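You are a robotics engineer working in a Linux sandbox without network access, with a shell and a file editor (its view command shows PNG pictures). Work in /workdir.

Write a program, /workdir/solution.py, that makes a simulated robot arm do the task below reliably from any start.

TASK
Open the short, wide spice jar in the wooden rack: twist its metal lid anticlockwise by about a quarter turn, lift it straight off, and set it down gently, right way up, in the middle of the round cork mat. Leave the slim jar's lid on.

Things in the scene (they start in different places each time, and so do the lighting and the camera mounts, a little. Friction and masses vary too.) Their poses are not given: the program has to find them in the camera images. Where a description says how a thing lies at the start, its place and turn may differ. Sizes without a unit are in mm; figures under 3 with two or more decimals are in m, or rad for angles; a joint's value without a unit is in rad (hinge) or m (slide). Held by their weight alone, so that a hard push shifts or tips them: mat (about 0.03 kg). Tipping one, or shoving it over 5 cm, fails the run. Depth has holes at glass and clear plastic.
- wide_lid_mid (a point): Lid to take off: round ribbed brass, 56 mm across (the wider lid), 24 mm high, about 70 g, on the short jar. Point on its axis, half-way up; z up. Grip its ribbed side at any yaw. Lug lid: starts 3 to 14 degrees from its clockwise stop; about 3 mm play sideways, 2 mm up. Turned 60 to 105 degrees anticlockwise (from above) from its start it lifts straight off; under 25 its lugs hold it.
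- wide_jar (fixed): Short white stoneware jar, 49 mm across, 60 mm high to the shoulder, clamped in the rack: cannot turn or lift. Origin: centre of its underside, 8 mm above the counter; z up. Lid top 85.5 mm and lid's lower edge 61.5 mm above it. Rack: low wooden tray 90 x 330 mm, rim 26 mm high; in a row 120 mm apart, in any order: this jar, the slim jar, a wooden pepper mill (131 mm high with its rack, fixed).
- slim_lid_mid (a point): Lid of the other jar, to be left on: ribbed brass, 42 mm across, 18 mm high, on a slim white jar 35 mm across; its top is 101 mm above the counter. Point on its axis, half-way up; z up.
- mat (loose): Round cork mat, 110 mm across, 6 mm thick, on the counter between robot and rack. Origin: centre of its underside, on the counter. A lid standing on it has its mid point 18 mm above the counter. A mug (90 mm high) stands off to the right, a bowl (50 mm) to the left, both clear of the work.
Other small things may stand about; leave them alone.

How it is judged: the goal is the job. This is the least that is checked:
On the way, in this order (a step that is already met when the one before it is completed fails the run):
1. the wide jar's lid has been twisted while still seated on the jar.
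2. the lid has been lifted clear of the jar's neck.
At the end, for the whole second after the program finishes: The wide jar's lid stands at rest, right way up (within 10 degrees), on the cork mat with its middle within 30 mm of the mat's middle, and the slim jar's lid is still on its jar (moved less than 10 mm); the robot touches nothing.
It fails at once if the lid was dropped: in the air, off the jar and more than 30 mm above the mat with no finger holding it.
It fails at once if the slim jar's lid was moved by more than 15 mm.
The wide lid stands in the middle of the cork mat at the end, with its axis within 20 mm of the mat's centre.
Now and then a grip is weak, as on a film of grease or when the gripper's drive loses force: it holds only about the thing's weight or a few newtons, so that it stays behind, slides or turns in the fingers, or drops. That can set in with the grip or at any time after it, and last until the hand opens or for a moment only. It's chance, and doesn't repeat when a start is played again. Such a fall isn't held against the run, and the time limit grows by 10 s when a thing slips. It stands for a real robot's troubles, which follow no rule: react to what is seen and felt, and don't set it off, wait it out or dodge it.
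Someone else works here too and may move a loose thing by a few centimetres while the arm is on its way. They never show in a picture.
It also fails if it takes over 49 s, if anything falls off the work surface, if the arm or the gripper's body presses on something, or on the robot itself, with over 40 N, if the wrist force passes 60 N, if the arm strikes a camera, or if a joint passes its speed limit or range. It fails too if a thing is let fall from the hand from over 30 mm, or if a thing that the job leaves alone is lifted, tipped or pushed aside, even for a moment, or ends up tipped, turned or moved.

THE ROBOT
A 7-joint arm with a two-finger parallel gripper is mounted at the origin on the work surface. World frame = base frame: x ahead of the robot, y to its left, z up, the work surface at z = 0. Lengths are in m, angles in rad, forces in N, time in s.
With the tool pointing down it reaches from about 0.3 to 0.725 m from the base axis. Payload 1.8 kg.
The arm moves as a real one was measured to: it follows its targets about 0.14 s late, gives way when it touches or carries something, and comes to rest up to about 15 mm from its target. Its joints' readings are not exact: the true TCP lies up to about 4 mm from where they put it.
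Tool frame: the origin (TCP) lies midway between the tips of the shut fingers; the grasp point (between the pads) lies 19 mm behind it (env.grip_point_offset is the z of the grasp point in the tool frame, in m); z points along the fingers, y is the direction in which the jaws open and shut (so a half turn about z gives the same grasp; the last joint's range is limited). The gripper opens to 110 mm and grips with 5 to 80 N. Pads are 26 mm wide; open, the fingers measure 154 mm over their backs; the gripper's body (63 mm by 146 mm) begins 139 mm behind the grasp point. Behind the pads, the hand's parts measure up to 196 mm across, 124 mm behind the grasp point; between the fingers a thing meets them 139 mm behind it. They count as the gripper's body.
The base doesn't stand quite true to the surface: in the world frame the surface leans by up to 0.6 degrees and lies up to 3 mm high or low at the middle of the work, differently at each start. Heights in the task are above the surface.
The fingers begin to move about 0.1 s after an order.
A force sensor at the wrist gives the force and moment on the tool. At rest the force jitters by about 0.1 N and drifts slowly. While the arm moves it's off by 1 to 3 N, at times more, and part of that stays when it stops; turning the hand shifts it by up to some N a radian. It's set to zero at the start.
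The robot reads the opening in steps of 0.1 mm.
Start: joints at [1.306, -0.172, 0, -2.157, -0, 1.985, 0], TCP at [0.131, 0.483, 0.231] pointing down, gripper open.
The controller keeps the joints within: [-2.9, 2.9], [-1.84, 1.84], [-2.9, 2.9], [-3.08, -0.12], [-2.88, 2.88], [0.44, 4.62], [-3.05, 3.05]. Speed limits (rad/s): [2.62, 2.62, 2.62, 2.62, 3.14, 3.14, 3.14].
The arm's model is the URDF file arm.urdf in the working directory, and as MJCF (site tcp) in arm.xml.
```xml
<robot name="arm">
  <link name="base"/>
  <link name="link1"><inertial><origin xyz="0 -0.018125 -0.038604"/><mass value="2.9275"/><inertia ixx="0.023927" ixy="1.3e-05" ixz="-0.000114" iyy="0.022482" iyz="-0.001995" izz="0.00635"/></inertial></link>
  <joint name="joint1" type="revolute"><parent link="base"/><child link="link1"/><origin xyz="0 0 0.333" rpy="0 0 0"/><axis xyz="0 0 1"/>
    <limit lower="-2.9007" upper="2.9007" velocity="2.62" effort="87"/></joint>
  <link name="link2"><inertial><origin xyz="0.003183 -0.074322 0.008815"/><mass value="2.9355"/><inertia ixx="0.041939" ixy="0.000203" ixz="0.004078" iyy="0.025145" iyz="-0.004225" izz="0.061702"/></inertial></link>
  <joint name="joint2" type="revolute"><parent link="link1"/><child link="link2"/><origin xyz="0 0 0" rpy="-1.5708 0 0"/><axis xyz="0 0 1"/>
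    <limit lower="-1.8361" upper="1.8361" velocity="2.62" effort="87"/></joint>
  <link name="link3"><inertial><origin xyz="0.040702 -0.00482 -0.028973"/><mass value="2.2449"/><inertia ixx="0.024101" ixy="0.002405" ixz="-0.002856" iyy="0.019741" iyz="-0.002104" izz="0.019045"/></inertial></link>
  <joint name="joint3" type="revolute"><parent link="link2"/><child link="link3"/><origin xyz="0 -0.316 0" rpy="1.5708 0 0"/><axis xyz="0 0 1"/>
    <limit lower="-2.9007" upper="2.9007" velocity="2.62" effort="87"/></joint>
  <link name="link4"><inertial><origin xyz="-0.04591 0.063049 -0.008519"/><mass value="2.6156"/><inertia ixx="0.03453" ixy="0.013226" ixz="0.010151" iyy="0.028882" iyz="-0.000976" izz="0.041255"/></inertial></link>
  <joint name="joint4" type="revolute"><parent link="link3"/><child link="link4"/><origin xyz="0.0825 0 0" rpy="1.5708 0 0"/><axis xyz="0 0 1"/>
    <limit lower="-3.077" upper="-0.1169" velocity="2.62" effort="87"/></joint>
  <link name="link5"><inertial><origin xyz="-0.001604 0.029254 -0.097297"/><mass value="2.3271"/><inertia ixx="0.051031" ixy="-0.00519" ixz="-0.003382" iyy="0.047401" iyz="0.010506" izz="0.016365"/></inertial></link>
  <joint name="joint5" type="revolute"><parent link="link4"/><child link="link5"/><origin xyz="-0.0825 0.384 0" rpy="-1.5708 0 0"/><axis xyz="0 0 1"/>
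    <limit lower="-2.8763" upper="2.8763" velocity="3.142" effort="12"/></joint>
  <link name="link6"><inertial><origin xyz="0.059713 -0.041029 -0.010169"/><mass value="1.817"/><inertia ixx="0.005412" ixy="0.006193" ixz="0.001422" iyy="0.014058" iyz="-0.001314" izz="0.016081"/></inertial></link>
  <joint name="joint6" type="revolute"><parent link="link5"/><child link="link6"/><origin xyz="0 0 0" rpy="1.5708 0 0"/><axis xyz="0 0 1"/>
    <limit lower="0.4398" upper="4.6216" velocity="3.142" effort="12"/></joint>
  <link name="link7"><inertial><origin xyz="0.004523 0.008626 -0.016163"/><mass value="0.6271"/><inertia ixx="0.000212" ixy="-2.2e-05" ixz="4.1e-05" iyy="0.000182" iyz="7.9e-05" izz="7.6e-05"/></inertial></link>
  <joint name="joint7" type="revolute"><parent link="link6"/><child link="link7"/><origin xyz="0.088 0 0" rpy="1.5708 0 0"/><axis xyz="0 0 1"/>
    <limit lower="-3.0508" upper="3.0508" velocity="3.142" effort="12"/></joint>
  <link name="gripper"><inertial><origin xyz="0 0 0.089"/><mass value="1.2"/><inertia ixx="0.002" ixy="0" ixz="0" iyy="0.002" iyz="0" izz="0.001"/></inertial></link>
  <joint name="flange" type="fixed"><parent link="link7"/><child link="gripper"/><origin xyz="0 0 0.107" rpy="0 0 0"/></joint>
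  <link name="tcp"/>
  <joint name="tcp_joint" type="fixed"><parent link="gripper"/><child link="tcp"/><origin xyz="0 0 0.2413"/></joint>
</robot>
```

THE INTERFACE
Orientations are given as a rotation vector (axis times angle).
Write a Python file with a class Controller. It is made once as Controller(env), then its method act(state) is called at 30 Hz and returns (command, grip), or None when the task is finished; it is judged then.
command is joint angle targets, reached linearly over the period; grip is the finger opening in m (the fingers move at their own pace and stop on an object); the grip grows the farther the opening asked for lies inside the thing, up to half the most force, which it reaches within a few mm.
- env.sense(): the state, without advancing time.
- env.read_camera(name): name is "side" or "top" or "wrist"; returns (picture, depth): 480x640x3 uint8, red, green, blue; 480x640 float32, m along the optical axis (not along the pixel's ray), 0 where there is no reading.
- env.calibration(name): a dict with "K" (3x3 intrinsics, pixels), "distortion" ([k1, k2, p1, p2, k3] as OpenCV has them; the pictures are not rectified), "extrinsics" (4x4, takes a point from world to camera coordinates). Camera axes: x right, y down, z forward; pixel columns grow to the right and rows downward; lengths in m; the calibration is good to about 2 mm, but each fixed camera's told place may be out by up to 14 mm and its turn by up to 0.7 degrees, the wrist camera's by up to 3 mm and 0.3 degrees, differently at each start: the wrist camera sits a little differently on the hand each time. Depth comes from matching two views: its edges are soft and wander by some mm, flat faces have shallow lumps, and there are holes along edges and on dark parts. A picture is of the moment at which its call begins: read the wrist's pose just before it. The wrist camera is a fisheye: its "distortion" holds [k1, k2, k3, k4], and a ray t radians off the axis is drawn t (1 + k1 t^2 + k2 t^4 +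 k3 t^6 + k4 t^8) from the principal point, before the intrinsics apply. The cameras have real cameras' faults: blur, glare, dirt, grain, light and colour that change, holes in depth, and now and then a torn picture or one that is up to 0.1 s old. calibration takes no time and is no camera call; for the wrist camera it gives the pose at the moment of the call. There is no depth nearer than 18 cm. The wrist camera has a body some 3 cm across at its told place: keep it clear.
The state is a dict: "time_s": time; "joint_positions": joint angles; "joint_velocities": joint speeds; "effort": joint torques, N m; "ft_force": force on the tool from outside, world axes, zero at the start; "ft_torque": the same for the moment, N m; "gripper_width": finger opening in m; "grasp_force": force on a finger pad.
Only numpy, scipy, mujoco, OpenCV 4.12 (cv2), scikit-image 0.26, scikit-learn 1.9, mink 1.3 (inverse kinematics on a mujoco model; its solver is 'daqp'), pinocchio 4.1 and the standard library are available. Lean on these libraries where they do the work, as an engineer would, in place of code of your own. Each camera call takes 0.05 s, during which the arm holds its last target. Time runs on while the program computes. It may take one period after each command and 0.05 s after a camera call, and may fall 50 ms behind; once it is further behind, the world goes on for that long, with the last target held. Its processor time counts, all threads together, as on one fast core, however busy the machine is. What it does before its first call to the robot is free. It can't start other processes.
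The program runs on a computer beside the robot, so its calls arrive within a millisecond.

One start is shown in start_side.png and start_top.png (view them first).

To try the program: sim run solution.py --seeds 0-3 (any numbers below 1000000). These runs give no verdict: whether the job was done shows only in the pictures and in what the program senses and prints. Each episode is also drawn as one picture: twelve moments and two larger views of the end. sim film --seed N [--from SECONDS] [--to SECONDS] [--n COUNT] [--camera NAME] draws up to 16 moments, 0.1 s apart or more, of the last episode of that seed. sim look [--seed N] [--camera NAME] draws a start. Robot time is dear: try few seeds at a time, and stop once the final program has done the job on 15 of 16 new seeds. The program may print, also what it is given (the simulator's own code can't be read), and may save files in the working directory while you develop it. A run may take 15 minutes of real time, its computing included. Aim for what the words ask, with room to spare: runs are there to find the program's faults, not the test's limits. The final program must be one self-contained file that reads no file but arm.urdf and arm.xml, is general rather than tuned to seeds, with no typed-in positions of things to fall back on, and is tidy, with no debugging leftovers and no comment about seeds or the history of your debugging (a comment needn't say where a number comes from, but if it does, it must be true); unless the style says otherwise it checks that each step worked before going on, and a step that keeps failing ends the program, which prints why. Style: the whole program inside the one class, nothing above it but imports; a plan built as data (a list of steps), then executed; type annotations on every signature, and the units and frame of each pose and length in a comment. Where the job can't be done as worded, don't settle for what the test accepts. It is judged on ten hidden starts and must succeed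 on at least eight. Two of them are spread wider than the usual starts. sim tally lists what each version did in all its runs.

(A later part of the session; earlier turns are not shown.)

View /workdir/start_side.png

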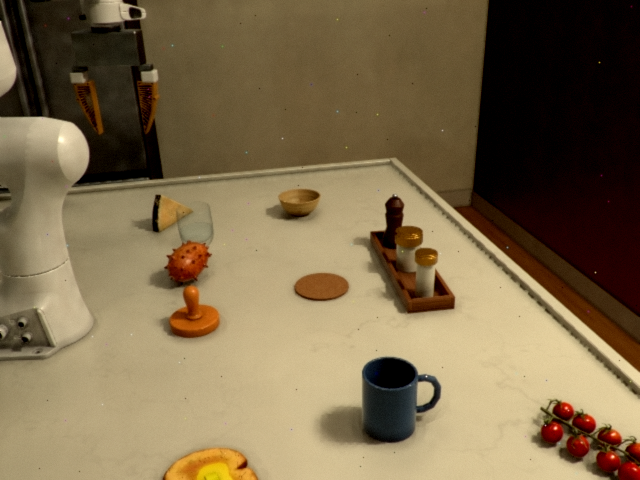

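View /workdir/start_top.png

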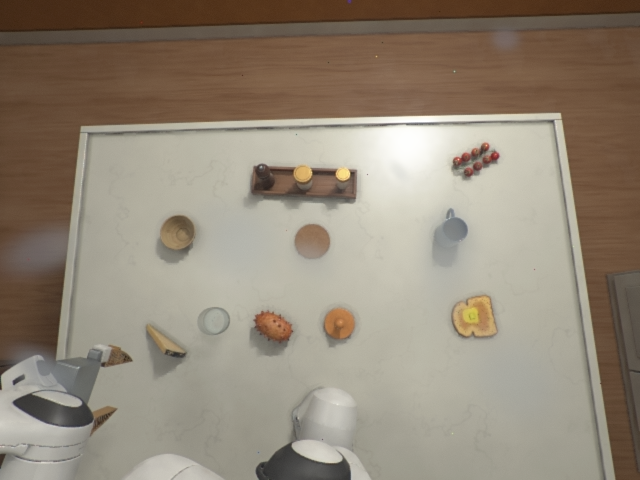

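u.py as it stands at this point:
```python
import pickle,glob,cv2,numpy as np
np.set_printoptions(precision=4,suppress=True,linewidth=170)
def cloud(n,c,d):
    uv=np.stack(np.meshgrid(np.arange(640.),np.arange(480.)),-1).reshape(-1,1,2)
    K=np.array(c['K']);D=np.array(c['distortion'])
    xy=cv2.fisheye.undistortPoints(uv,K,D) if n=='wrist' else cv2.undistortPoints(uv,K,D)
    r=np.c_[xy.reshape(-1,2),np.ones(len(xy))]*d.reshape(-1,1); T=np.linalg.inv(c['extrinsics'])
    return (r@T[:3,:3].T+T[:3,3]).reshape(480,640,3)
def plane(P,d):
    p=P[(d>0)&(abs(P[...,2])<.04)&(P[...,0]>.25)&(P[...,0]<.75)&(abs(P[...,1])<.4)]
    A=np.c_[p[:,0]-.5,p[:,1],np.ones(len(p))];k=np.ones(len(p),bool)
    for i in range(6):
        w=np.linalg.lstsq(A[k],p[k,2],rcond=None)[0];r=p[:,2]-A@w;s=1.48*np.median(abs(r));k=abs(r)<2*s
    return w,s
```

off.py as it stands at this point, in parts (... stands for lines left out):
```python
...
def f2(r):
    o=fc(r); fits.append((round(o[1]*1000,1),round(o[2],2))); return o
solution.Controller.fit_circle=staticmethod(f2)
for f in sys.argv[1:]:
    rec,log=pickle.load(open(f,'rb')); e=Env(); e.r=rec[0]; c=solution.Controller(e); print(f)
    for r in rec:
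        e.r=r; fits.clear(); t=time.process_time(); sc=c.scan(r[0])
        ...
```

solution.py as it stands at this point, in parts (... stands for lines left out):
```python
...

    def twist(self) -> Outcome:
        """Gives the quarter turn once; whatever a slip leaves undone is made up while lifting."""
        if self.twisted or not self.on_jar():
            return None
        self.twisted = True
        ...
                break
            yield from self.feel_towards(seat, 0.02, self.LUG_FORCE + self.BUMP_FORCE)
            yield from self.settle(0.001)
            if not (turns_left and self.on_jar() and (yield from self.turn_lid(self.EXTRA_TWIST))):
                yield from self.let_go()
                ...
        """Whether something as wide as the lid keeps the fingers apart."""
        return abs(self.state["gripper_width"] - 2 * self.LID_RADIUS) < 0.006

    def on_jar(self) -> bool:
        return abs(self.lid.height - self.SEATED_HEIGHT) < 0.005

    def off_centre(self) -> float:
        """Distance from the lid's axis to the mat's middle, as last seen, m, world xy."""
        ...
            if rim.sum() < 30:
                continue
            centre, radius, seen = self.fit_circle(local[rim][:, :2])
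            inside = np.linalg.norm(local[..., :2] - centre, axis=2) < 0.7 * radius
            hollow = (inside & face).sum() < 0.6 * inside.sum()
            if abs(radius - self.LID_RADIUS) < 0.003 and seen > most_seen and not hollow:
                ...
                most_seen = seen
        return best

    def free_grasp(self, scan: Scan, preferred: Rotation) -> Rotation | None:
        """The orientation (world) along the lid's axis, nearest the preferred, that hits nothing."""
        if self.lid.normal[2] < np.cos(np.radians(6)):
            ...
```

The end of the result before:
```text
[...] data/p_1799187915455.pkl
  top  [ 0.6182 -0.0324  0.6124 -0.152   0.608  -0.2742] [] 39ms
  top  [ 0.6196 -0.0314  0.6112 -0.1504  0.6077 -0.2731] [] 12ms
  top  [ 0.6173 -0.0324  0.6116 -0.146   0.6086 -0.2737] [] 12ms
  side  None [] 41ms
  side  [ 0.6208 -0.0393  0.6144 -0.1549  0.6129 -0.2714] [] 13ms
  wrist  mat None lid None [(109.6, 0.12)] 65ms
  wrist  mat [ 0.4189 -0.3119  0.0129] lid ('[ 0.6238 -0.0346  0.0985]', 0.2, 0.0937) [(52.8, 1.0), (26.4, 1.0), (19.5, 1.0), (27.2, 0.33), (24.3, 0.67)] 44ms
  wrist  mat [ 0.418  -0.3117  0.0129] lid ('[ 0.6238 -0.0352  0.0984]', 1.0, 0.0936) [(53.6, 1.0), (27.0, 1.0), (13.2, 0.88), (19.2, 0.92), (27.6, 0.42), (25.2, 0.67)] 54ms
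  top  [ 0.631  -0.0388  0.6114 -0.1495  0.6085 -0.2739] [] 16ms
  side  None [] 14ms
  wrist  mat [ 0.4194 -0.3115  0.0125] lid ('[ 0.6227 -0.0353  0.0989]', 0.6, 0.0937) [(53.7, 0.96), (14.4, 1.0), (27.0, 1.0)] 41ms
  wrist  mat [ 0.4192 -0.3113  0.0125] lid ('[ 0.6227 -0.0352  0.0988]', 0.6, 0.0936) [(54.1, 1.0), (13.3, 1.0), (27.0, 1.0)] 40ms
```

```bash
cd /workdir; python - <<'E'
s=open('solution.py').read()
a=s.index("            inside = np.linalg.norm(local[..., :2] - centre"); b=s.index("    def free_grasp")
s=s[:a]+'''            if abs(radius - self.LID_RADIUS) > 0.0035 or seen <= most_seen:
                continue
            spread = np.linalg.norm(local[..., :2] - centre, axis=2) / radius  # 1 at the rim
            inside = spread < 0.8
            if (inside & face).sum() < max(60, 0.7 * inside.sum()):
                continue
            doming = np.polyfit(spread[inside & face] ** 2, local[inside & face][:, 2], 1)[0]  # m
            lid = self.Disc(origin + tilt.apply([*centre, 0]), normal,
                            float(np.median(scan.height[window][face])))
            if abs(doming) < 0.0025 and (self.twisted or self.on_jar(lid)):
                best, most_seen = lid, seen
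        return best

'''+s[b:]
s=s.replace('''    def on_jar(self) -> bool:
        return abs(self.lid.height - self.SEATED_HEIGHT) < 0.005
''','''    def on_jar(self, lid: Disc) -> bool:
        in_rack = np.linalg.norm(lid.centre[:2] - self.rack_centre) < 1.5 * self.RACK_PITCH
        return bool(in_rack and abs(lid.height - self.SEATED_HEIGHT) < 0.004)
''').replace("self.on_jar()","self.on_jar(self.lid)")
open('solution.py','w').write(s)
s=open('off.py').read()
s=s.replace("for f in sys","pf=np.polyfit\ndef p2(*a):\n    o=pf(*a); fits.append('dome %.1f'%(o[0]*1000)); return o\nnp.polyfit=p2\nfor f in sys")
open('off.py','w').write(s)
E
python off.py data/p_* | grep wrist | cut -c 36-
cat > lg.py <<'E'
from u import *
import sys
from scipy.spatial.transform import Rotation as R
f=sys.argv[1] if sys.argv[1]!='-' else sorted(glob.glob('data/r_*'))[-1]
t0,t1,k=float(sys.argv[2]),float(sys.argv[3]),int(sys.argv[4])
rec,log=pickle.load(open(f,'rb'))
F=lambda v,n=1:' '.join('%6.*f'%(n,x) for x in v)
for cur,st,g,p,gt,pt,tr in log[::k]:
    if t0<=st['time_s']<=t1:
        M=R.from_rotvec(pt).as_matrix()
        print('%-8s %5.2f p%s e%s yaw%6.1f er%s F%s T%s w%.1f g%.1f'%(cur[:8],st['time_s'],F(p*1e3),F((p-g)*1e3),np.degrees(np.arctan2(M[1,0],M[0,0])),F(np.degrees((R.from_rotvec(pt)*R.from_rotvec(gt).inv()).as_rotvec())),F(st['ft_force']),F(st['ft_torque'][2:],2),st['gripper_width']*1e3,st['grasp_force']))
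E
cat solution.py dbg_tail.py > dbg.py; sim run dbg.py --seeds 1; python lg.py - 3 49 4
```

```text

seed 1: ran (22.45 s)
  peaks (forces smoothed over 0.04 s; joint_speed as a share of its limit): {'wrist_N': 4.75, 'joint_speed': 0.51}
  printed:
    Done: the lid stands 4.8 mm from the mat's middle.
    find rack@0.0 find mat@0.0 find lid@2.6 aim@2.6 grip@6.3 twist@9.4 lift@11.7 carry@13.0 centre@14.7 set down@17.1 inspect@19.1
    data/r_1799188127375.pkl
seed 1 drawn, picture: /workdir/pics/film_5_1.png
1 run
aim       3.08 p 537.0   70.6  227.1 e -60.6   -8.2   26.4 yaw   4.4 er  -0.5   -0.3   10.2 F  -4.4   -0.4   -0.2 T -0.02 w110.0 g0.0
aim       3.22 p 568.4   73.6  218.2 e -71.3   -9.5   32.6 yaw  -3.1 er  -0.6   -0.7   12.0 F  -3.0    0.4   -0.1 T -0.02 w110.0 g0.0
aim       3.35 p 611.4   79.2  202.1 e -65.5   -7.6   29.8 yaw -11.9 er  -0.6   -0.7   11.4 F  -4.3   -0.7   -0.1 T -0.01 w110.0 g0.0
aim       3.48 p 655.1   85.2  181.5 e -47.3   -4.2   18.2 yaw -20.2 er  -0.5   -0.4    8.6 F  -1.3    0.9   -0.9 T -0.02 w110.0 g0.0
aim       3.62 p 689.1   89.0  161.9 e -22.4   -1.3    1.9 yaw -26.6 er  -0.4    0.3    4.2 F  -0.9    0.7   -1.9 T -0.03 w110.0 g0.0
aim       3.75 p 710.1   90.3  149.3 e  -1.4   -0.0  -10.7 yaw -30.0 er  -0.4    0.6    0.9 F  -0.2    1.5   -1.4 T -0.02 w110.0 g0.0
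aim       3.88 p 719.0   90.1  147.4 e   7.6   -0.2  -12.6 yaw -31.2 er  -0.2    0.5   -0.3 F  -2.1    0.9   -0.8 T -0.03 w110.0 g0.0
aim       4.02 p 721.8   90.0  152.1 e  10.4   -0.3   -7.9 yaw -31.5 er   0.0    0.2   -0.7 F  -3.0    1.1   -0.1 T -0.03 w110.0 g0.0
aim       4.20 p 722.8   90.8  156.2 e  11.0    0.6    1.3 yaw -31.5 er   0.1   -0.1   -0.7 F  -3.0    0.8    0.1 T -0.03 w110.0 g0.0
aim       4.33 p 722.4   91.5  156.1 e   9.8    1.3   14.9 yaw -31.5 er   0.1   -0.1   -0.6 F  -2.8    1.1    0.5 T -0.03 w86.9 g0.0
aim       4.47 p 719.9   91.3  150.9 e   6.2    1.3   26.4 yaw -31.5 er   0.1    0.2   -0.6 F  -2.8    1.1    0.9 T -0.03 w84.2 g0.0
aim       4.60 p 718.1   90.9  137.4 e   3.7    1.0   26.4 yaw -31.5 er   0.1    0.3   -0.6 F  -2.2    0.6    1.3 T -0.02 w84.1 g0.0
aim       4.73 p 716.0   90.6  119.7 e   1.2    0.7   13.9 yaw -31.5 er   0.1    0.3   -0.7 F  -2.4    1.1    0.3 T -0.02 w83.9 g0.0
aim       4.87 p 713.7   90.4  106.4 e  -1.0    0.5    0.6 yaw -31.5 er   0.1    0.4   -0.7 F  -2.6    1.0   -0.9 T -0.02 w83.9 g0.0
aim       5.00 p 713.2   90.4  102.2 e  -1.6    0.6   -3.6 yaw -31.3 er   0.1    0.4   -0.5 F  -3.2    0.5   -0.3 T -0.03 w83.9 g0.0
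aim       5.13 p 714.5   90.6  102.4 e  -0.2    0.7   -3.3 yaw -31.1 er   0.1    0.1   -0.3 F  -2.5    1.2    0.4 T -0.02 w83.9 g0.0
aim       5.27 p 715.3   90.7  102.7 e   0.5    0.8   -3.1 yaw -31.0 er   0.1    0.0   -0.1 F  -2.8    1.5    0.1 T -0.02 w83.9 g0.0
aim       5.40 p 715.5   90.7  103.2 e   0.7    0.9   -2.5 yaw -30.9 er   0.1   -0.0   -0.0 F  -2.9    0.9    0.2 T -0.02 w83.9 g0.0
aim       5.53 p 715.8   90.8  104.5 e   1.1    0.9   -1.3 yaw -30.8 er   0.1   -0.1    0.0 F  -2.6    1.1    0.4 T -0.02 w83.9 g0.0
aim       5.67 p 716.2   90.8  105.7 e   1.5    1.0   -0.0 yaw -30.8 er   0.2   -0.2    0.0 F  -3.2    0.8    0.1 T -0.02 w83.9 g0.0
aim       5.80 p 716.5   90.9  106.4 e   1.7    1.0    0.6 yaw -30.8 er   0.2   -0.3    0.0 F  -3.0    0.9    0.2 T -0.03 w83.9 g0.0
aim       5.93 p 716.5   90.9  106.4 e   1.7    1.0    0.7 yaw -30.8 er   0.2   -0.3    0.0 F  -3.0    0.8    0.1 T -0.04 w83.9 g0.0
aim       6.07 p 716.5   90.9  106.4 e   1.7    1.0    0.7 yaw -30.8 er   0.2   -0.3    0.0 F  -3.1    1.0   -0.1 T -0.03 w83.9 g0.0
aim       6.20 p 716.4   90.9  106.4 e   1.6    1.0    0.6 yaw -30.8 er   0.2   -0.3    0.0 F  -3.2    1.2    0.2 T -0.03 w83.9 g0.0
grip      6.33 p 715.8   90.7  106.3 e   1.1    0.9    4.5 yaw -30.8 er   0.2   -0.2    0.0 F  -3.4    1.3   -0.2 T -0.03 w83.9 g0.0
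grip      6.47 p 714.9   90.5  105.4 e   0.2    0.7    8.9 yaw -30.8 er   0.1   -0.1    0.0 F  -2.8    1.1   -0.0 T -0.02 w83.9 g0.0
grip      6.60 p 711.9   90.0  102.1 e  -2.8    0.2   11.0 yaw -30.8 er   0.1    0.3   -0.0 F  -2.6    1.1   -0.2 T -0.02 w83.9 g0.0
grip      6.73 p 709.4   89.6   97.3 e  -5.3   -0.2   11.5 yaw -30.9 er   0.1    0.6   -0.0 F  -3.2    0.3    0.5 T -0.02 w83.9 g0.0
grip      6.87 p 709.7   89.6   91.1 e  -5.1   -0.3   10.7 yaw -30.9 er   0.1    0.4   -0.0 F  -2.4    1.5    0.1 T -0.02 w83.9 g0.0
grip      7.00 p 710.9   89.6   83.7 e  -3.8   -0.3    8.6 yaw -30.9 er   0.1    0.2   -0.0 F  -2.8    0.8    0.1 T -0.02 w83.9 g0.0
grip      7.13 p 712.2   89.7   76.4 e  -2.5   -0.2    1.6 yaw -30.9 er   0.1    0.1   -0.0 F  -3.2    1.5    0.4 T -0.03 w83.9 g0.0
grip      7.27 p 712.9   89.7   72.1 e  -1.9   -0.1   -2.7 yaw -30.9 er   0.1    0.1   -0.0 F  -2.8    0.6   -0.4 T -0.03 w83.9 g0.0
grip      7.40 p 713.2   89.7   71.5 e  -1.6   -0.1   -3.3 yaw -30.9 er   0.1    0.1   -0.0 F  -2.8    0.8    0.2 T -0.03 w83.9 g0.0
grip      7.53 p 713.4   89.8   71.6 e  -1.4   -0.1   -3.2 yaw -30.9 er   0.1    0.1   -0.0 F  -3.2    1.0   -0.0 T -0.03 w83.9 g0.0
grip      7.67 p 713.6   89.8   71.8 e  -1.1   -0.1   -3.0 yaw -30.9 er   0.1    0.0   -0.0 F  -3.0    0.6    0.0 T -0.03 w83.9 g0.0
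grip      7.80 p 714.6   89.9   72.8 e  -0.1    0.1   -2.0 yaw -30.9 er   0.1   -0.1   -0.0 F  -3.1    0.9    0.7 T -0.03 w83.9 g0.0
grip      7.93 p 715.8   90.1   74.0 e   1.1    0.2   -0.7 yaw -30.9 er   0.1   -0.2   -0.0 F  -2.8    0.7    0.3 T -0.03 w83.9 g0.0
grip      8.07 p 716.6   90.2   74.8 e   1.9    0.3    0.0 yaw -30.9 er   0.1   -0.3   -0.0 F  -2.9    1.2    0.2 T -0.03 w83.9 g0.0
grip      8.20 p 716.8   90.2   75.0 e   2.0    0.4    0.2 yaw -30.9 er   0.1   -0.4   -0.0 F  -2.6    1.1    0.2 T -0.02 w83.9 g0.0
grip      8.33 p 716.6   90.2   74.9 e   1.8    0.4    0.2 yaw -30.9 er   0.1   -0.3   -0.0 F  -2.7    0.8    0.3 T -0.02 w83.9 g0.0
grip      8.47 p 715.7   90.2   74.7 e   0.9    0.4   -0.1 yaw -30.9 er   0.1   -0.2   -0.0 F  -2.9    1.0    0.0 T -0.03 w83.9 g0.0
grip      8.60 p 715.0   90.2   74.6 e   0.2    0.4   -0.2 yaw -30.9 er   0.1   -0.1   -0.0 F  -3.1    1.3   -0.0 T -0.02 w83.9 g0.0
grip      8.73 p 714.8   90.2   74.6 e   0.0    0.3   -0.2 yaw -30.8 er   0.1   -0.0   -0.0 F  -2.7    0.5   -0.4 T -0.02 w53.3 g39.8
grip      8.87 p 714.7   90.1   74.6 e  -0.1    0.3   -0.2 yaw -30.8 er   0.1   -0.0    0.0 F  -3.0    1.1    0.2 T -0.02 w53.3 g40.0
grip      9.00 p 714.7   90.1   74.6 e  -0.1    0.3   -0.2 yaw -30.8 er   0.1   -0.0    0.0 F  -2.8    1.1    0.2 T -0.02 w53.3 g40.0
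grip      9.13 p 714.7   90.1   74.6 e  -0.1    0.3   -0.2 yaw -30.8 er   0.1   -0.0    0.0 F  -2.9    1.2   -0.0 T -0.02 w53.3 g40.0
grip      9.27 p 714.7   90.1   74.6 e  -0.1    0.3   -0.2 yaw -30.8 er   0.1   -0.0    0.0 F  -2.7    1.2    0.1 T -0.03 w53.3 g40.0
twist     9.40 p 714.7   90.1   74.6 e   0.0    0.0    0.0 yaw -30.8 er   0.1   -0.0   -0.1 F  -2.8    1.1   -0.0 T -0.02 w53.3 g40.0
twist     9.53 p 714.7   90.1   74.6 e   0.0   -0.0    0.0 yaw -30.7 er   0.1   -0.0   -1.4 F  -3.1    1.1   -0.0 T -0.03 w53.3 g40.0
twist     9.67 p 714.7   90.2   74.6 e  -0.0    0.0    0.0 yaw -29.6 er   0.1   -0.0   -3.5 F  -2.5    0.9   -0.0 T -0.03 w53.3 g40.0
twist     9.80 p 714.7   90.3   74.6 e  -0.0    0.1   -0.0 yaw -26.9 er   0.1   -0.0   -5.6 F  -3.0    0.4    0.7 T -0.03 w53.3 g40.0
twist     9.93 p 714.7   90.4   74.6 e  -0.0    0.2   -0.0 yaw -22.5 er   0.1   -0.0   -7.6 F  -2.4    0.9   -0.3 T -0.02 w53.3 g40.0
twist    10.07 p 714.6   90.5   74.6 e  -0.1    0.3   -0.0 yaw -16.6 er   0.1   -0.0   -9.2 F  -1.9    0.7   -0.1 T -0.03 w53.3 g40.0
twist    10.20 p 714.7   90.5   74.6 e  -0.0    0.4    0.0 yaw  -9.5 er   0.1   -0.0  -10.5 F  -2.1    0.7    0.6 T -0.00 w53.3 g40.0
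twist    10.33 p 714.7   90.6   74.6 e  -0.0    0.4    0.0 yaw  -1.4 er   0.1   -0.0  -11.3 F  -1.6   -0.2   -0.2 T -0.01 w53.3 g40.0
twist    10.47 p 714.7   90.6   74.6 e  -0.0    0.4    0.1 yaw   7.2 er   0.1   -0.0  -11.7 F  -1.7    0.0    0.0 T  0.00 w53.3 g40.0
twist    10.60 p 714.7   90.6   74.6 e   0.0    0.5    0.1 yaw  16.1 er   0.1   -0.0  -11.5 F  -0.6    0.1   -0.4 T  0.01 w53.3 g40.0
twist    10.73 p 714.7   90.6   74.7 e   0.0    0.5    0.1 yaw  24.8 er   0.1   -0.0  -10.8 F  -1.6   -0.2   -0.2 T  0.00 w53.3 g40.0
twist    10.87 p 714.7   90.6   74.7 e   0.0    0.4    0.1 yaw  32.9 er   0.1   -0.0   -9.6 F  -2.0    0.0    0.3 T  0.00 w53.3 g40.0
twist    11.00 p 714.8   90.6   74.7 e   0.1    0.5    0.1 yaw  40.2 er   0.1   -0.0   -8.1 F  -0.9   -0.8    0.2 T  0.00 w53.3 g40.0
twist    11.13 p 714.8   90.6   74.7 e   0.1    0.5    0.1 yaw  46.2 er   0.1   -0.0   -6.2 F  -0.9    0.0   -0.2 T  0.01 w53.3 g40.0
twist    11.27 p 714.8   90.6   74.7 e   0.1    0.5    0.1 yaw  50.7 er   0.1   -0.0   -4.0 F  -0.4   -0.1   -0.1 T  0.01 w53.3 g40.0
twist    11.40 p 714.8   90.6   74.7 e   0.1    0.5    0.1 yaw  53.5 er   0.1   -0.0   -1.7 F  -0.2   -0.1   -0.1 T -0.00 w53.3 g40.0
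twist    11.53 p 714.8   90.6   74.7 e   0.1    0.5    0.1 yaw  54.6 er   0.1   -0.0   -0.5 F  -0.2   -0.4    0.2 T  0.00 w53.3 g40.0
twist    11.67 p 714.8   90.6   74.7 e   0.1    0.5    0.1 yaw  55.0 er   0.1   -0.0   -0.2 F  -0.4   -0.4   -0.2 T -0.00 w53.3 g40.0
lift     11.80 p 714.7   90.6   74.8 e  -0.0   -0.0   -2.6 yaw  55.1 er   0.1   -0.0   -0.1 F  -0.4   -0.3   -0.8 T -0.00 w53.3 g40.0
lift     11.93 p 714.3   90.5   75.3 e  -0.5   -0.1   -4.8 yaw  55.1 er   0.1    0.1   -0.0 F  -0.3   -0.5   -0.8 T  0.00 w53.3 g40.0
lift     12.07 p 714.8   90.4   77.2 e  -0.0   -0.2   -5.6 yaw  55.2 er   0.0    0.1   -0.0 F  -0.3   -0.5   -0.9 T  0.00 w53.3 g40.0
lift     12.20 p 715.8   90.5   79.9 e   1.0   -0.1   -5.5 yaw  55.2 er   0.0    0.0    0.0 F  -0.5    0.2   -0.7 T  0.00 w53.3 g40.0
lift     12.33 p 716.7   90.6   82.7 e   1.9   -0.1   -7.3 yaw  55.2 er   0.0    0.0    0.0 F  -0.3   -0.7   -0.7 T  0.00 w53.3 g40.0
lift     12.47 p 716.5   90.6   86.5 e   1.7   -0.0  -10.2 yaw  55.2 er   0.0    0.0    0.0 F  -0.6    0.1   -0.5 T  0.00 w53.3 g40.0
lift     12.60 p 716.2   90.7   93.3 e   1.4    0.1  -10.1 yaw  55.2 er   0.0    0.0    0.0 F  -0.5    0.2   -0.6 T  0.01 w53.3 g40.0
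lift     12.73 p 715.6   90.8  101.7 e   0.8    0.2   -8.3 yaw  55.2 er   0.0   -0.0    0.1 F  -0.7   -0.5    0.0 T  0.01 w53.3 g40.0
lift     12.87 p 715.0   90.8  109.8 e   0.2    0.2   -0.9 yaw  55.2 er   0.1   -0.0    0.1 F  -0.1   -0.1   -0.6 T  0.00 w53.3 g40.0
carry    13.00 p 714.7   90.8  113.9 e   0.6    0.3    3.2 yaw  55.2 er   0.1   -0.1    0.1 F  -0.4   -0.7    0.1 T  0.00 w53.3 g40.0
carry    13.13 p 714.5   90.6  114.1 e  15.3    3.4    3.3 yaw  55.2 er   0.0   -0.1    0.1 F  -0.2   -0.4    0.0 T  0.00 w53.3 g40.0
carry    13.27 p 709.6   89.6  111.7 e  39.8    8.7    1.0 yaw  55.2 er  -0.0    0.2    0.1 F   1.5    0.9   -0.4 T -0.00 w53.3 g40.0
carry    13.40 p 694.3   86.1  107.6 e  57.0   12.2   -3.1 yaw  55.1 er  -0.1    0.2   -0.0 F   1.0   -0.2   -1.3 T -0.01 w53.3 g40.0
carry    13.53 p 666.7   78.9  107.1 e  52.7   10.0   -3.7 yaw  55.0 er  -0.1    0.4   -0.2 F  -0.4    0.2   -1.7 T -0.01 w53.3 g40.0
carry    13.67 p 635.2   70.8  111.3 e  27.3    3.6    0.6 yaw  55.0 er  -0.0    0.6   -0.2 F  -0.2   -0.3   -1.1 T -0.00 w53.3 g40.0
carry    13.80 p 612.6   65.3  116.4 e  10.7    9.4    5.7 yaw  55.1 er   0.0    0.5   -0.1 F  -1.1   -1.0   -0.4 T -0.00 w53.3 g40.0
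carry    13.93 p 600.5   58.7  117.1 e  11.5   27.0    6.3 yaw  55.2 er   0.1    0.2    0.1 F  -0.8    1.3   -0.1 T  0.01 w53.3 g40.0
carry    14.07 p 590.4   41.1  112.9 e  19.0   42.6    2.1 yaw  55.4 er   0.1    0.1    0.2 F  -0.5    0.8   -0.4 T  0.01 w53.3 g40.0
carry    14.20 p 577.6    9.2  108.1 e  25.6   46.9   -2.6 yaw  55.4 er   0.1    0.1    0.2 F   0.6    0.8    0.6 T  0.01 w53.3 g40.0
carry    14.33 p 560.6  -31.7  106.4 e  26.2   39.2   -4.3 yaw  55.2 er   0.1    0.2   -0.0 F  -0.7   -0.5   -0.4 T  0.00 w53.3 g40.0
carry    14.47 p 540.6  -70.8  108.5 e  19.2   24.4   -2.3 yaw  55.0 er   0.2    0.2   -0.2 F  -0.8    0.5   -1.3 T -0.00 w53.3 g40.0
carry    14.60 p 522.2  -98.1  112.0 e   6.8    8.3    1.3 yaw  54.9 er   0.2    0.0   -0.3 F  -0.6   -1.3   -1.2 T  0.00 w53.3 g40.0
centre   14.73 p 510.7 -110.2  114.5 e  -4.4   -3.3    3.8 yaw  54.9 er   0.2   -0.2   -0.3 F  -1.9   -1.7   -0.3 T -0.01 w53.3 g40.0
centre   14.87 p 507.9 -109.1  114.5 e  -7.2   -2.3    3.8 yaw  55.2 er   0.1   -0.3    0.0 F  -1.2   -0.5   -0.3 T  0.00 w53.3 g40.0
centre   15.05 p 508.7 -103.6  113.5 e  -6.4    3.3    3.9 yaw  55.8 er   0.1   -0.3    0.6 F  -0.7    0.3   -0.8 T  0.00 w53.3 g40.0
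centre   15.18 p 509.2 -103.0  113.4 e  -5.8    4.0   12.7 yaw  55.9 er   0.0   -0.4    0.7 F  -0.6   -0.8   -0.4 T  0.00 w53.3 g40.0
centre   15.32 p 510.2 -103.4  109.5 e  -4.4    4.0   24.3 yaw  55.9 er  -0.0   -0.6    0.8 F  -0.4    0.1   -0.3 T -0.00 w53.3 g40.0
centre   15.45 p 511.5 -103.8   96.8 e  -2.6    3.8   30.1 yaw  55.9 er  -0.1   -0.6    0.8 F  -1.1   -0.3    0.4 T -0.00 w53.3 g40.0
centre   15.58 p 512.4 -104.9   76.6 e  -1.3    3.1   26.5 yaw  55.9 er  -0.0   -0.3    0.7 F  -1.1   -0.5   -1.0 T  0.00 w53.3 g40.0
centre   15.72 p 512.9 -106.6   54.6 e  -0.5    1.5   15.3 yaw  55.7 er  -0.0    0.1    0.5 F  -0.6    0.3   -1.7 T  0.00 w53.3 g40.0
centre   15.85 p 513.0 -108.3   36.9 e  -0.4   -0.1    0.3 yaw  55.4 er   0.0    0.4    0.2 F  -0.6   -0.3   -1.4 T  0.01 w53.3 g40.0
centre   15.98 p 512.8 -109.0   28.9 e  -0.6   -0.8   -7.7 yaw  55.2 er   0.1    0.6    0.1 F  -0.6   -0.5   -1.7 T  0.01 w53.3 g40.0
centre   16.12 p 514.0 -109.3   28.9 e   0.6   -1.0   -7.7 yaw  55.1 er   0.0    0.4   -0.0 F  -0.6   -0.5   -0.7 T  0.00 w53.3 g40.0
centre   16.25 p 515.1 -109.5   29.3 e   1.7   -1.3   -7.4 yaw  55.1 er  -0.0    0.2   -0.0 F  -0.6   -0.1   -0.8 T -0.00 w53.3 g40.0
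centre   16.38 p 515.6 -109.6   30.0 e   2.2   -1.4   -6.6 yaw  55.1 er  -0.0    0.1   -0.0 F  -0.6   -0.3   -0.7 T  0.01 w53.3 g40.0
centre   16.52 p 516.6 -109.8   31.8 e   3.2   -1.6   -4.8 yaw  55.1 er  -0.1   -0.1   -0.0 F  -1.0   -0.2   -0.8 T  0.00 w53.3 g40.0
centre   16.65 p 517.9 -110.1   34.1 e   4.5   -1.8   -2.6 yaw  55.1 er  -0.1   -0.3   -0.0 F  -0.6   -0.0   -0.5 T  0.01 w53.3 g40.0
centre   16.78 p 518.7 -110.2   36.1 e   5.3   -2.0   -0.5 yaw  55.1 er  -0.2   -0.5   -0.0 F  -0.6   -0.3   -0.7 T  0.00 w53.3 g40.0
centre   16.92 p 517.6 -110.0   37.2 e   4.2   -1.8    0.5 yaw  55.1 er  -0.1   -0.4   -0.0 F  -0.2   -0.3   -0.6 T  0.00 w53.3 g40.0
centre   17.05 p 515.7 -109.6   37.3 e   2.3   -1.3    0.7 yaw  55.1 er  -0.1   -0.2   -0.0 F  -0.4   -0.2   -0.5 T -0.00 w53.3 g40.0
set down 17.23 p 513.6 -109.1   36.7 e   0.2   -0.9    1.9 yaw  55.1 er  -0.1   -0.0   -0.0 F  -0.4    0.1   -0.5 T  0.01 w53.3 g40.0
set down 17.37 p 512.3 -108.8   35.9 e  -1.1   -0.7    3.4 yaw  55.1 er  -0.0    0.1   -0.0 F  -0.1   -0.4   -1.2 T  0.00 w53.3 g40.0
set down 17.50 p 510.6 -108.5   34.8 e  -2.7   -0.4    4.7 yaw  55.1 er   0.0    0.3   -0.0 F  -0.2   -0.1   -1.0 T -0.00 w53.3 g40.0
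set down 17.63 p 509.1 -108.2   33.7 e  -4.2   -0.1    6.1 yaw  55.1 er   0.0    0.4   -0.0 F  -0.6   -0.0   -0.8 T  0.01 w53.3 g40.0
set down 17.77 p 508.8 -108.1   32.7 e  -4.5   -0.2    7.4 yaw  55.1 er   0.0    0.3   -0.0 F  -0.7    0.1   -0.6 T  0.01 w53.3 g40.0
set down 17.90 p 509.1 -108.2   31.3 e  -4.2   -0.2    8.5 yaw  55.1 er  -0.0    0.0   -0.0 F  -0.3    0.2   -0.4 T  0.00 w53.3 g40.0
set down 18.03 p 509.6 -108.2   28.8 e  -3.6   -0.3    8.4 yaw  55.1 er  -0.1   -0.1   -0.0 F  -0.7    0.2   -0.5 T  0.01 w53.3 g40.0
set down 18.17 p 510.3 -108.0   24.7 e  -3.0   -0.2    6.7 yaw  55.2 er  -0.1   -0.1    0.0 F  -0.6   -0.3   -0.2 T -0.00 w53.3 g40.0
set down 18.30 p 510.3 -107.8   19.6 e  -2.9   -0.0    4.0 yaw  55.2 er  -0.1   -0.1    0.0 F  -0.1    0.1   -0.7 T  0.01 w53.3 g40.0
set down 18.43 p 510.2 -107.6   15.0 e  -3.0    0.1    1.8 yaw  55.2 er  -0.1    0.0    0.1 F  -0.6   -0.2   -0.8 T  0.01 w53.3 g40.0
set down 18.57 p 510.4 -107.5   12.4 e   0.2   -0.0   -0.1 yaw  55.2 er  -0.1    0.0    0.1 F  -3.2    0.2    4.8 T  0.01 w53.3 g40.0
set down 18.70 p 510.8 -107.6   12.6 e   0.7   -0.1    0.1 yaw  55.2 er  -0.1   -0.0    0.1 F  -0.3   -0.1   -0.0 T  0.00 w67.6 g0.0
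set down 18.83 p 510.8 -107.6   12.6 e   0.7   -0.1    0.1 yaw  55.2 er  -0.1   -0.0    0.1 F  -0.6   -0.1   -0.1 T  0.00 w83.0 g0.0
set down 18.97 p 510.8 -107.6   12.6 e   0.7   -0.1    0.1 yaw  55.2 er  -0.1   -0.0    0.1 F  -0.3   -0.3   -0.1 T -0.00 w83.9 g0.0
set down 19.10 p 510.8 -107.6   12.6 e   0.7   -0.1    0.1 yaw  55.2 er  -0.1   -0.0    0.1 F  -0.2   -0.0   -0.1 T -0.00 w83.9 g0.0
inspect  19.23 p 510.8 -107.6   12.6 e   0.7   -0.1   -3.8 yaw  55.2 er  -0.1   -0.0    0.1 F  -0.2   -0.3   -0.2 T  0.01 w83.9 g0.0
inspect  19.37 p 511.0 -107.6   12.7 e   0.8   -0.1  -14.4 yaw  55.2 er  -0.1   -0.0    0.1 F  -0.4   -0.4   -0.4 T -0.00 w83.9 g0.0
inspect  19.50 p 513.3 -108.1   15.2 e   3.1   -0.6  -26.2 yaw  55.2 er  -0.1   -0.2    0.1 F  -0.6   -0.1   -0.5 T  0.00 w83.9 g0.0
inspect  19.63 p 514.6 -108.3   24.9 e   4.4   -0.8  -30.2 yaw  55.2 er  -0.1   -0.1    0.1 F  -0.6   -0.4   -0.8 T  0.01 w83.9 g0.0
inspect  19.77 p 515.1 -108.3   41.4 e   5.0   -0.8  -22.9 yaw  55.2 er  -0.0   -0.0    0.1 F   0.4   -0.9   -0.2 T  0.01 w83.9 g0.0
inspect  19.90 p 514.3 -108.1   57.6 e   4.2   -0.6   -9.6 yaw  55.2 er  -0.1   -0.2    0.1 F  -0.6    0.2    0.6 T  0.01 w83.9 g0.0
inspect  20.03 p 513.0 -107.7   68.2 e   2.8   -0.2  -15.1 yaw  55.2 er  -0.1   -0.3    0.1 F  -0.8   -0.2    0.2 T  0.01 w88.8 g0.0
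inspect  20.17 p 509.4 -106.9   77.3 e  -0.7    0.6  -36.0 yaw  55.2 er   0.0    0.1    0.1 F  -0.8    0.1   -0.9 T  0.01 w108.5 g0.0
inspect  20.30 p 507.5 -106.4   97.5 e  -2.6    1.1  -45.8 yaw  55.2 er   0.1    0.6    0.1 F  -0.9   -0.2   -2.3 T -0.00 w109.9 g0.0
inspect  20.43 p 509.5 -106.8  129.6 e  -0.6    0.7  -29.7 yaw  55.2 er   0.1    0.3    0.1 F   0.6    0.7   -1.0 T  0.00 w110.0 g0.0
inspect  20.57 p 511.9 -107.2  158.9 e   1.8    0.3   -1.1 yaw  55.2 er  -0.0   -0.4    0.1 F  -0.4   -0.8    1.9 T  0.00 w110.0 g0.0
inspect  20.70 p 511.4 -107.1  170.5 e   1.3    0.4   10.5 yaw  55.2 er  -0.1   -0.9    0.0 F  -0.6   -0.1    2.0 T  0.00 w110.0 g0.0
inspect  20.83 p 509.6 -106.7  170.0 e  -0.5    0.8   10.0 yaw  55.2 er  -0.0   -0.6    0.0 F  -0.6   -0.6    0.2 T  0.00 w110.0 g0.0
inspect  20.97 p 508.4 -106.4  168.4 e  -1.7    1.1    8.4 yaw  55.2 er   0.0   -0.3    0.0 F  -0.4   -0.2    0.1 T  0.00 w110.0 g0.0
inspect  21.10 p 507.7 -106.3  166.2 e  -2.4    1.2    6.2 yaw  55.2 er   0.1   -0.0   -0.0 F  -0.3   -0.4    0.1 T -0.00 w110.0 g0.0
Traceback (most recent call last):
  File "/workdir/off.py", line 22, in <module>
    m=c.detect_mat(sc); l=c.detect_lid(sc); o='mat %s lid %s'%(m and m.centre, l and (str(l.centre),round(float(np.degrees(np.arccos(l.normal[2]))),1),round(l.height,4)))
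                          ~~~~~~~~~~~~^^^^
  File "/workdir/solution.py", line 536, in detect_lid
    if abs(doming) < 0.0025 and (self.twisted or self.on_jar(lid)):
                                                 ~~~~~~~~~~~^^^^^
  File "/workdir/solution.py", line 312, in on_jar
    in_rack = np.linalg.norm(lid.centre[:2] - self.rack_centre) < 1.5 * self.RACK_PITCH
                             ~~~~~~~~~~~~~~~^~~~~~~~~~~~~~~~~~
TypeError: unsupported operand type(s) for -: 'float' and 'NoneType'
```

View /workdir/pics/film_5_1.png

```bash
cd /workdir; sed -i 's/c=solution.Controller(e);/c=solution.Controller(e); c.twisted=True;/' off.py; python off.py data/p_* data/r_* | grep wrist | cut -c 8-
cat > w.py <<'E'
from u import *
import sys
f=sys.argv[1] if sys.argv[1]!='-' else sorted(glob.glob('data/r_*'))[-1]
rec,log=pickle.load(open(f,'rb')); cols=[]
rec=[r for r in rec if r[0]=='wrist']
if len(sys.argv)>2: rec=rec[int(sys.argv[2]):int(sys.argv[3])]
for n,c,im,d,st,cur in rec[:12]:
    P=cloud(n,c,d); h=cv2.applyColorMap(np.clip((P[...,2]+.01)/.14*255,0,255).astype('u1'),cv2.COLORMAP_TURBO); h[d==0]=0
    a=np.ascontiguousarray(cv2.convertScaleAbs(im[40:340,140:500,::-1],alpha=1.7)); cv2.putText(a,'%s %.1f'%(cur,st['time_s']),(5,20),0,.6,(0,255,255),1)
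    cols.append(np.vstack([a,h[40:340,140:500]]))
while len(cols)%4: cols.append(cols[0]*0)
cv2.imwrite('m.png',np.vstack([np.hstack(cols[i:i+4]) for i in range(0,len(cols),4)]))
E
python w.py -
```

View /workdir/m.png

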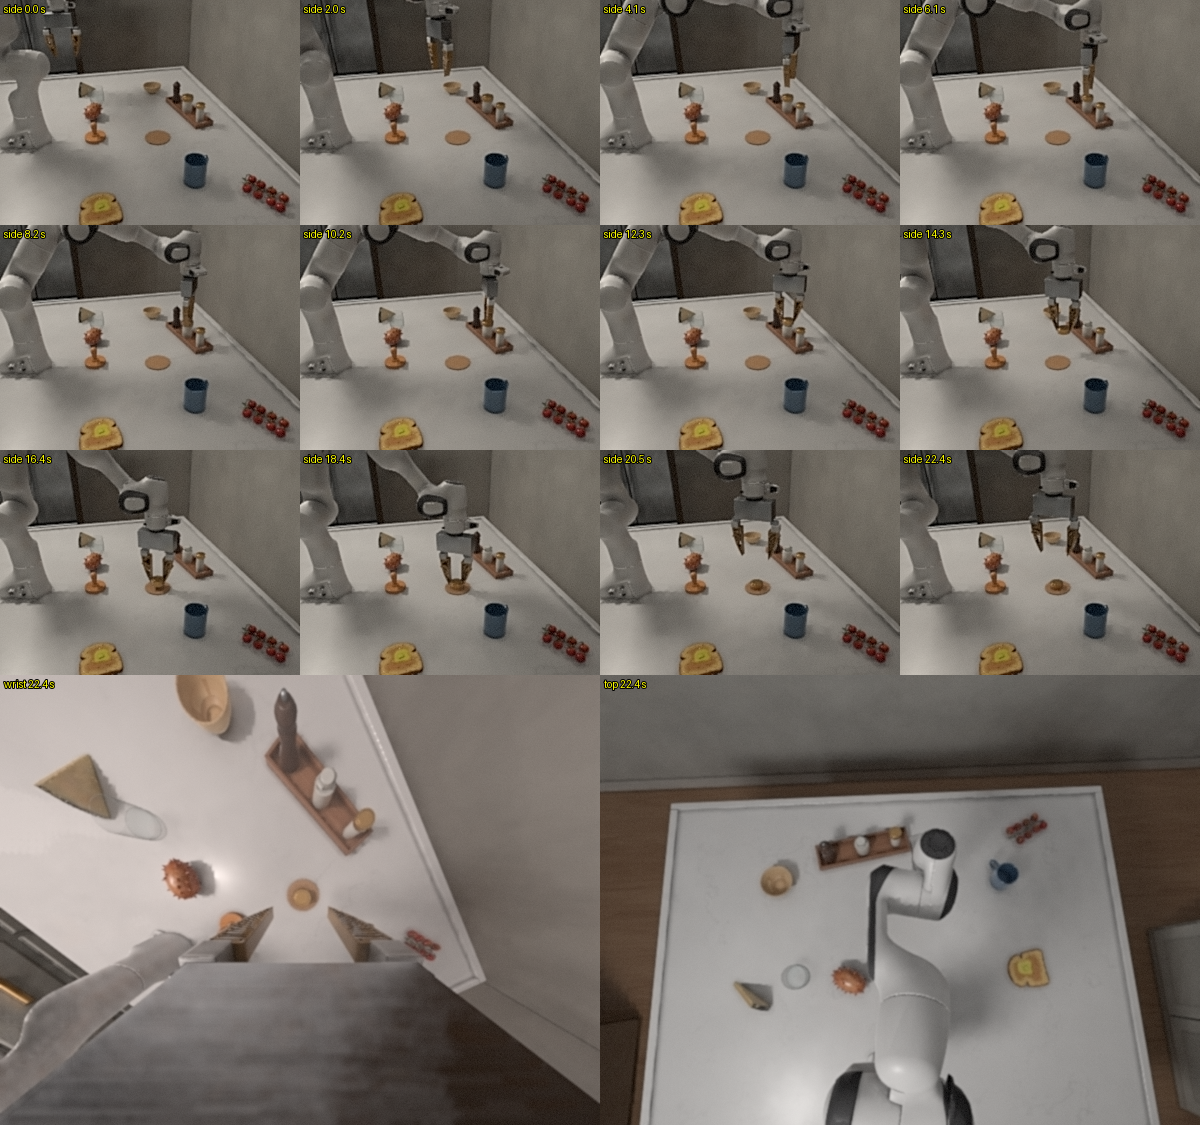

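```text
  mat None lid None [] 47ms
  mat [ 0.5145 -0.1063  0.0069] lid ('[0.7114 0.0905 0.0921]', 0.5, 0.0939) [(53.4, 1.0), (20.3, 0.96), (26.4, 1.0), 'dome 0.0', (25.4, 0.5), (24.6, 0.62)] 38ms
  mat [ 0.5148 -0.1062  0.0068] lid ('[0.7117 0.0898 0.0919]', 1.4, 0.0936) [(53.4, 1.0), (20.2, 1.0), (26.2, 1.0), 'dome -0.5', (91.6, 0.17), (26.1, 0.46), (24.6, 0.75)] 43ms
  mat [ 0.517  -0.107   0.0071] lid ('[0.7137 0.0895 0.0929]', 0.1, 0.0939) [(53.7, 1.0), (19.5, 1.0), (26.4, 1.0), 'dome -0.5'] 32ms
  mat [ 0.5166 -0.1065  0.0071] lid ('[0.7136 0.0895 0.0929]', 0.4, 0.0938) [(53.8, 1.0), (19.4, 1.0), (26.7, 1.0), 'dome -0.7'] 32ms
  mat None lid None [(26.6, 0.33)] 48ms
  mat [0.4457 0.0273 0.0031] lid ('[0.6389 0.1179 0.0917]', 0.8, 0.0942) [(53.8, 0.96), (26.8, 1.0), 'dome -0.6', (13.6, 1.0), (20.4, 1.0), (28.1, 0.42), (24.0, 0.79)] 38ms
  mat [0.4454 0.0275 0.0031] lid ('[0.6394 0.1184 0.0917]', 0.8, 0.0941) [(54.1, 1.0), (26.4, 0.96), 'dome -0.1', (14.3, 1.0), (20.4, 1.0), (28.1, 0.42), (23.6, 0.67)] 40ms
  mat [0.4609 0.0193 0.0039] lid ('[0.6391 0.1187 0.0926]', 0.5, 0.0945) [(54.0, 0.62), (20.6, 0.92), (13.6, 1.0), (26.1, 0.96), 'dome 0.0'] 34ms
  mat [0.4619 0.0194 0.0038] lid ('[0.6386 0.1179 0.0927]', 0.8, 0.0946) [(53.4, 0.62), (20.6, 1.0), (13.4, 1.0), (25.1, 0.83), 'dome -0.1'] 35ms
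  mat None lid None [(83.8, 0.21), (115.5, 0.12)] 74ms
  mat [0.5029 0.0415 0.0062] lid None [(53.9, 1.0), (19.4, 0.92), (28.6, 0.58), (27.3, 0.33), (25.4, 0.75), 'dome -4.9'] 55ms
  mat [0.5031 0.0413 0.0062] lid None [(53.8, 1.0), (19.8, 0.96), (28.0, 0.42), (24.8, 0.75), 'dome -5.2'] 48ms
  mat [0.5039 0.0409 0.0065] lid ('[ 0.6963 -0.1391  0.0961]', 0.5, 0.0938) [(53.1, 0.96), (26.6, 1.0), 'dome -0.8', (251.4, 0.08), (14.1, 1.0), (117803.3, 0.04), (19.0, 0.88), (28.2, 0.42)] 73ms
  mat [0.5036 0.0415 0.0065] lid ('[ 0.6959 -0.1393  0.096 ]', 0.1, 0.0937) [(53.2, 1.0), (26.8, 1.0), 'dome 0.2', (257.0, 0.08), (32.8, 0.42), (14.2, 1.0), (24.1, 0.5), (19.3, 1.0), (27.3, 0.5)] 73ms
  mat None lid None [(109.6, 0.12)] 82ms
  mat [ 0.4189 -0.3119  0.0129] lid ('[ 0.6238 -0.0346  0.0985]', 0.2, 0.0937) [(52.8, 1.0), (26.4, 1.0), 'dome -0.7', (19.5, 1.0), (27.2, 0.33), (24.3, 0.67)] 54ms
  mat [ 0.418  -0.3117  0.0129] lid ('[ 0.6238 -0.0352  0.0984]', 1.0, 0.0936) [(53.6, 1.0), (27.0, 1.0), 'dome -0.9', (13.2, 0.88), (19.2, 0.92), (27.6, 0.42), (25.2, 0.67)] 59ms
  mat [ 0.4194 -0.3115  0.0125] lid ('[ 0.6227 -0.0353  0.0989]', 0.6, 0.0937) [(53.7, 0.96), (14.4, 1.0), (27.0, 1.0), 'dome -0.7'] 45ms
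  mat [ 0.4192 -0.3113  0.0125] lid ('[ 0.6227 -0.0352  0.0988]', 0.6, 0.0936) [(54.1, 1.0), (13.3, 1.0), (27.0, 1.0), 'dome -0.5'] 43ms
 find mat mat [ 0.5152 -0.1069  0.0076] lid ('[0.7115 0.0905 0.0928]', 0.4, 0.0937) [(53.0, 0.71), (26.6, 0.96), 'dome -1.1', (14.3, 1.0), (20.1, 0.92), (24.8, 0.58)] 94ms
 find lid mat [ 0.5153 -0.1063  0.0076] lid ('[0.7115 0.0903 0.093 ]', 0.5, 0.0939) [(52.4, 0.71), (26.7, 0.96), 'dome -0.7', (20.0, 1.0), (23.9, 0.58)] 46ms
 aim mat [ 0.518  -0.1069  0.0078] lid ('[0.7148 0.0899 0.0938]', 0.5, 0.0939) [(52.7, 0.75), (20.3, 1.0), (355.2, 0.08), (26.7, 1.0), 'dome -0.4'] 57ms
 centre mat [ 0.5134 -0.1082  0.0066] lid None [(53.9, 0.58), (22.0, 0.5), (26.3, 0.75), 'dome -5.7', (40.6, 0.42)] 53ms
 centre mat [ 0.5131 -0.1074  0.0065] lid ('[ 0.5132 -0.1069  0.0563]', 1.0, 0.0554) [(54.3, 0.54), (25.8, 0.54), (26.8, 0.83), 'dome -0.3', (37.1, 0.42), (27.0, 0.58)] 66ms
 inspect mat [ 0.5134 -0.1086  0.0069] lid ('[ 0.5087 -0.1078  0.0313]', 0.8, 0.0301) [(53.2, 1.0), (29.8, 0.46), (18.0, 0.58), (26.4, 0.62), 'dome -4.8', (26.2, 1.0), 'dome -0.8'] 55ms
```

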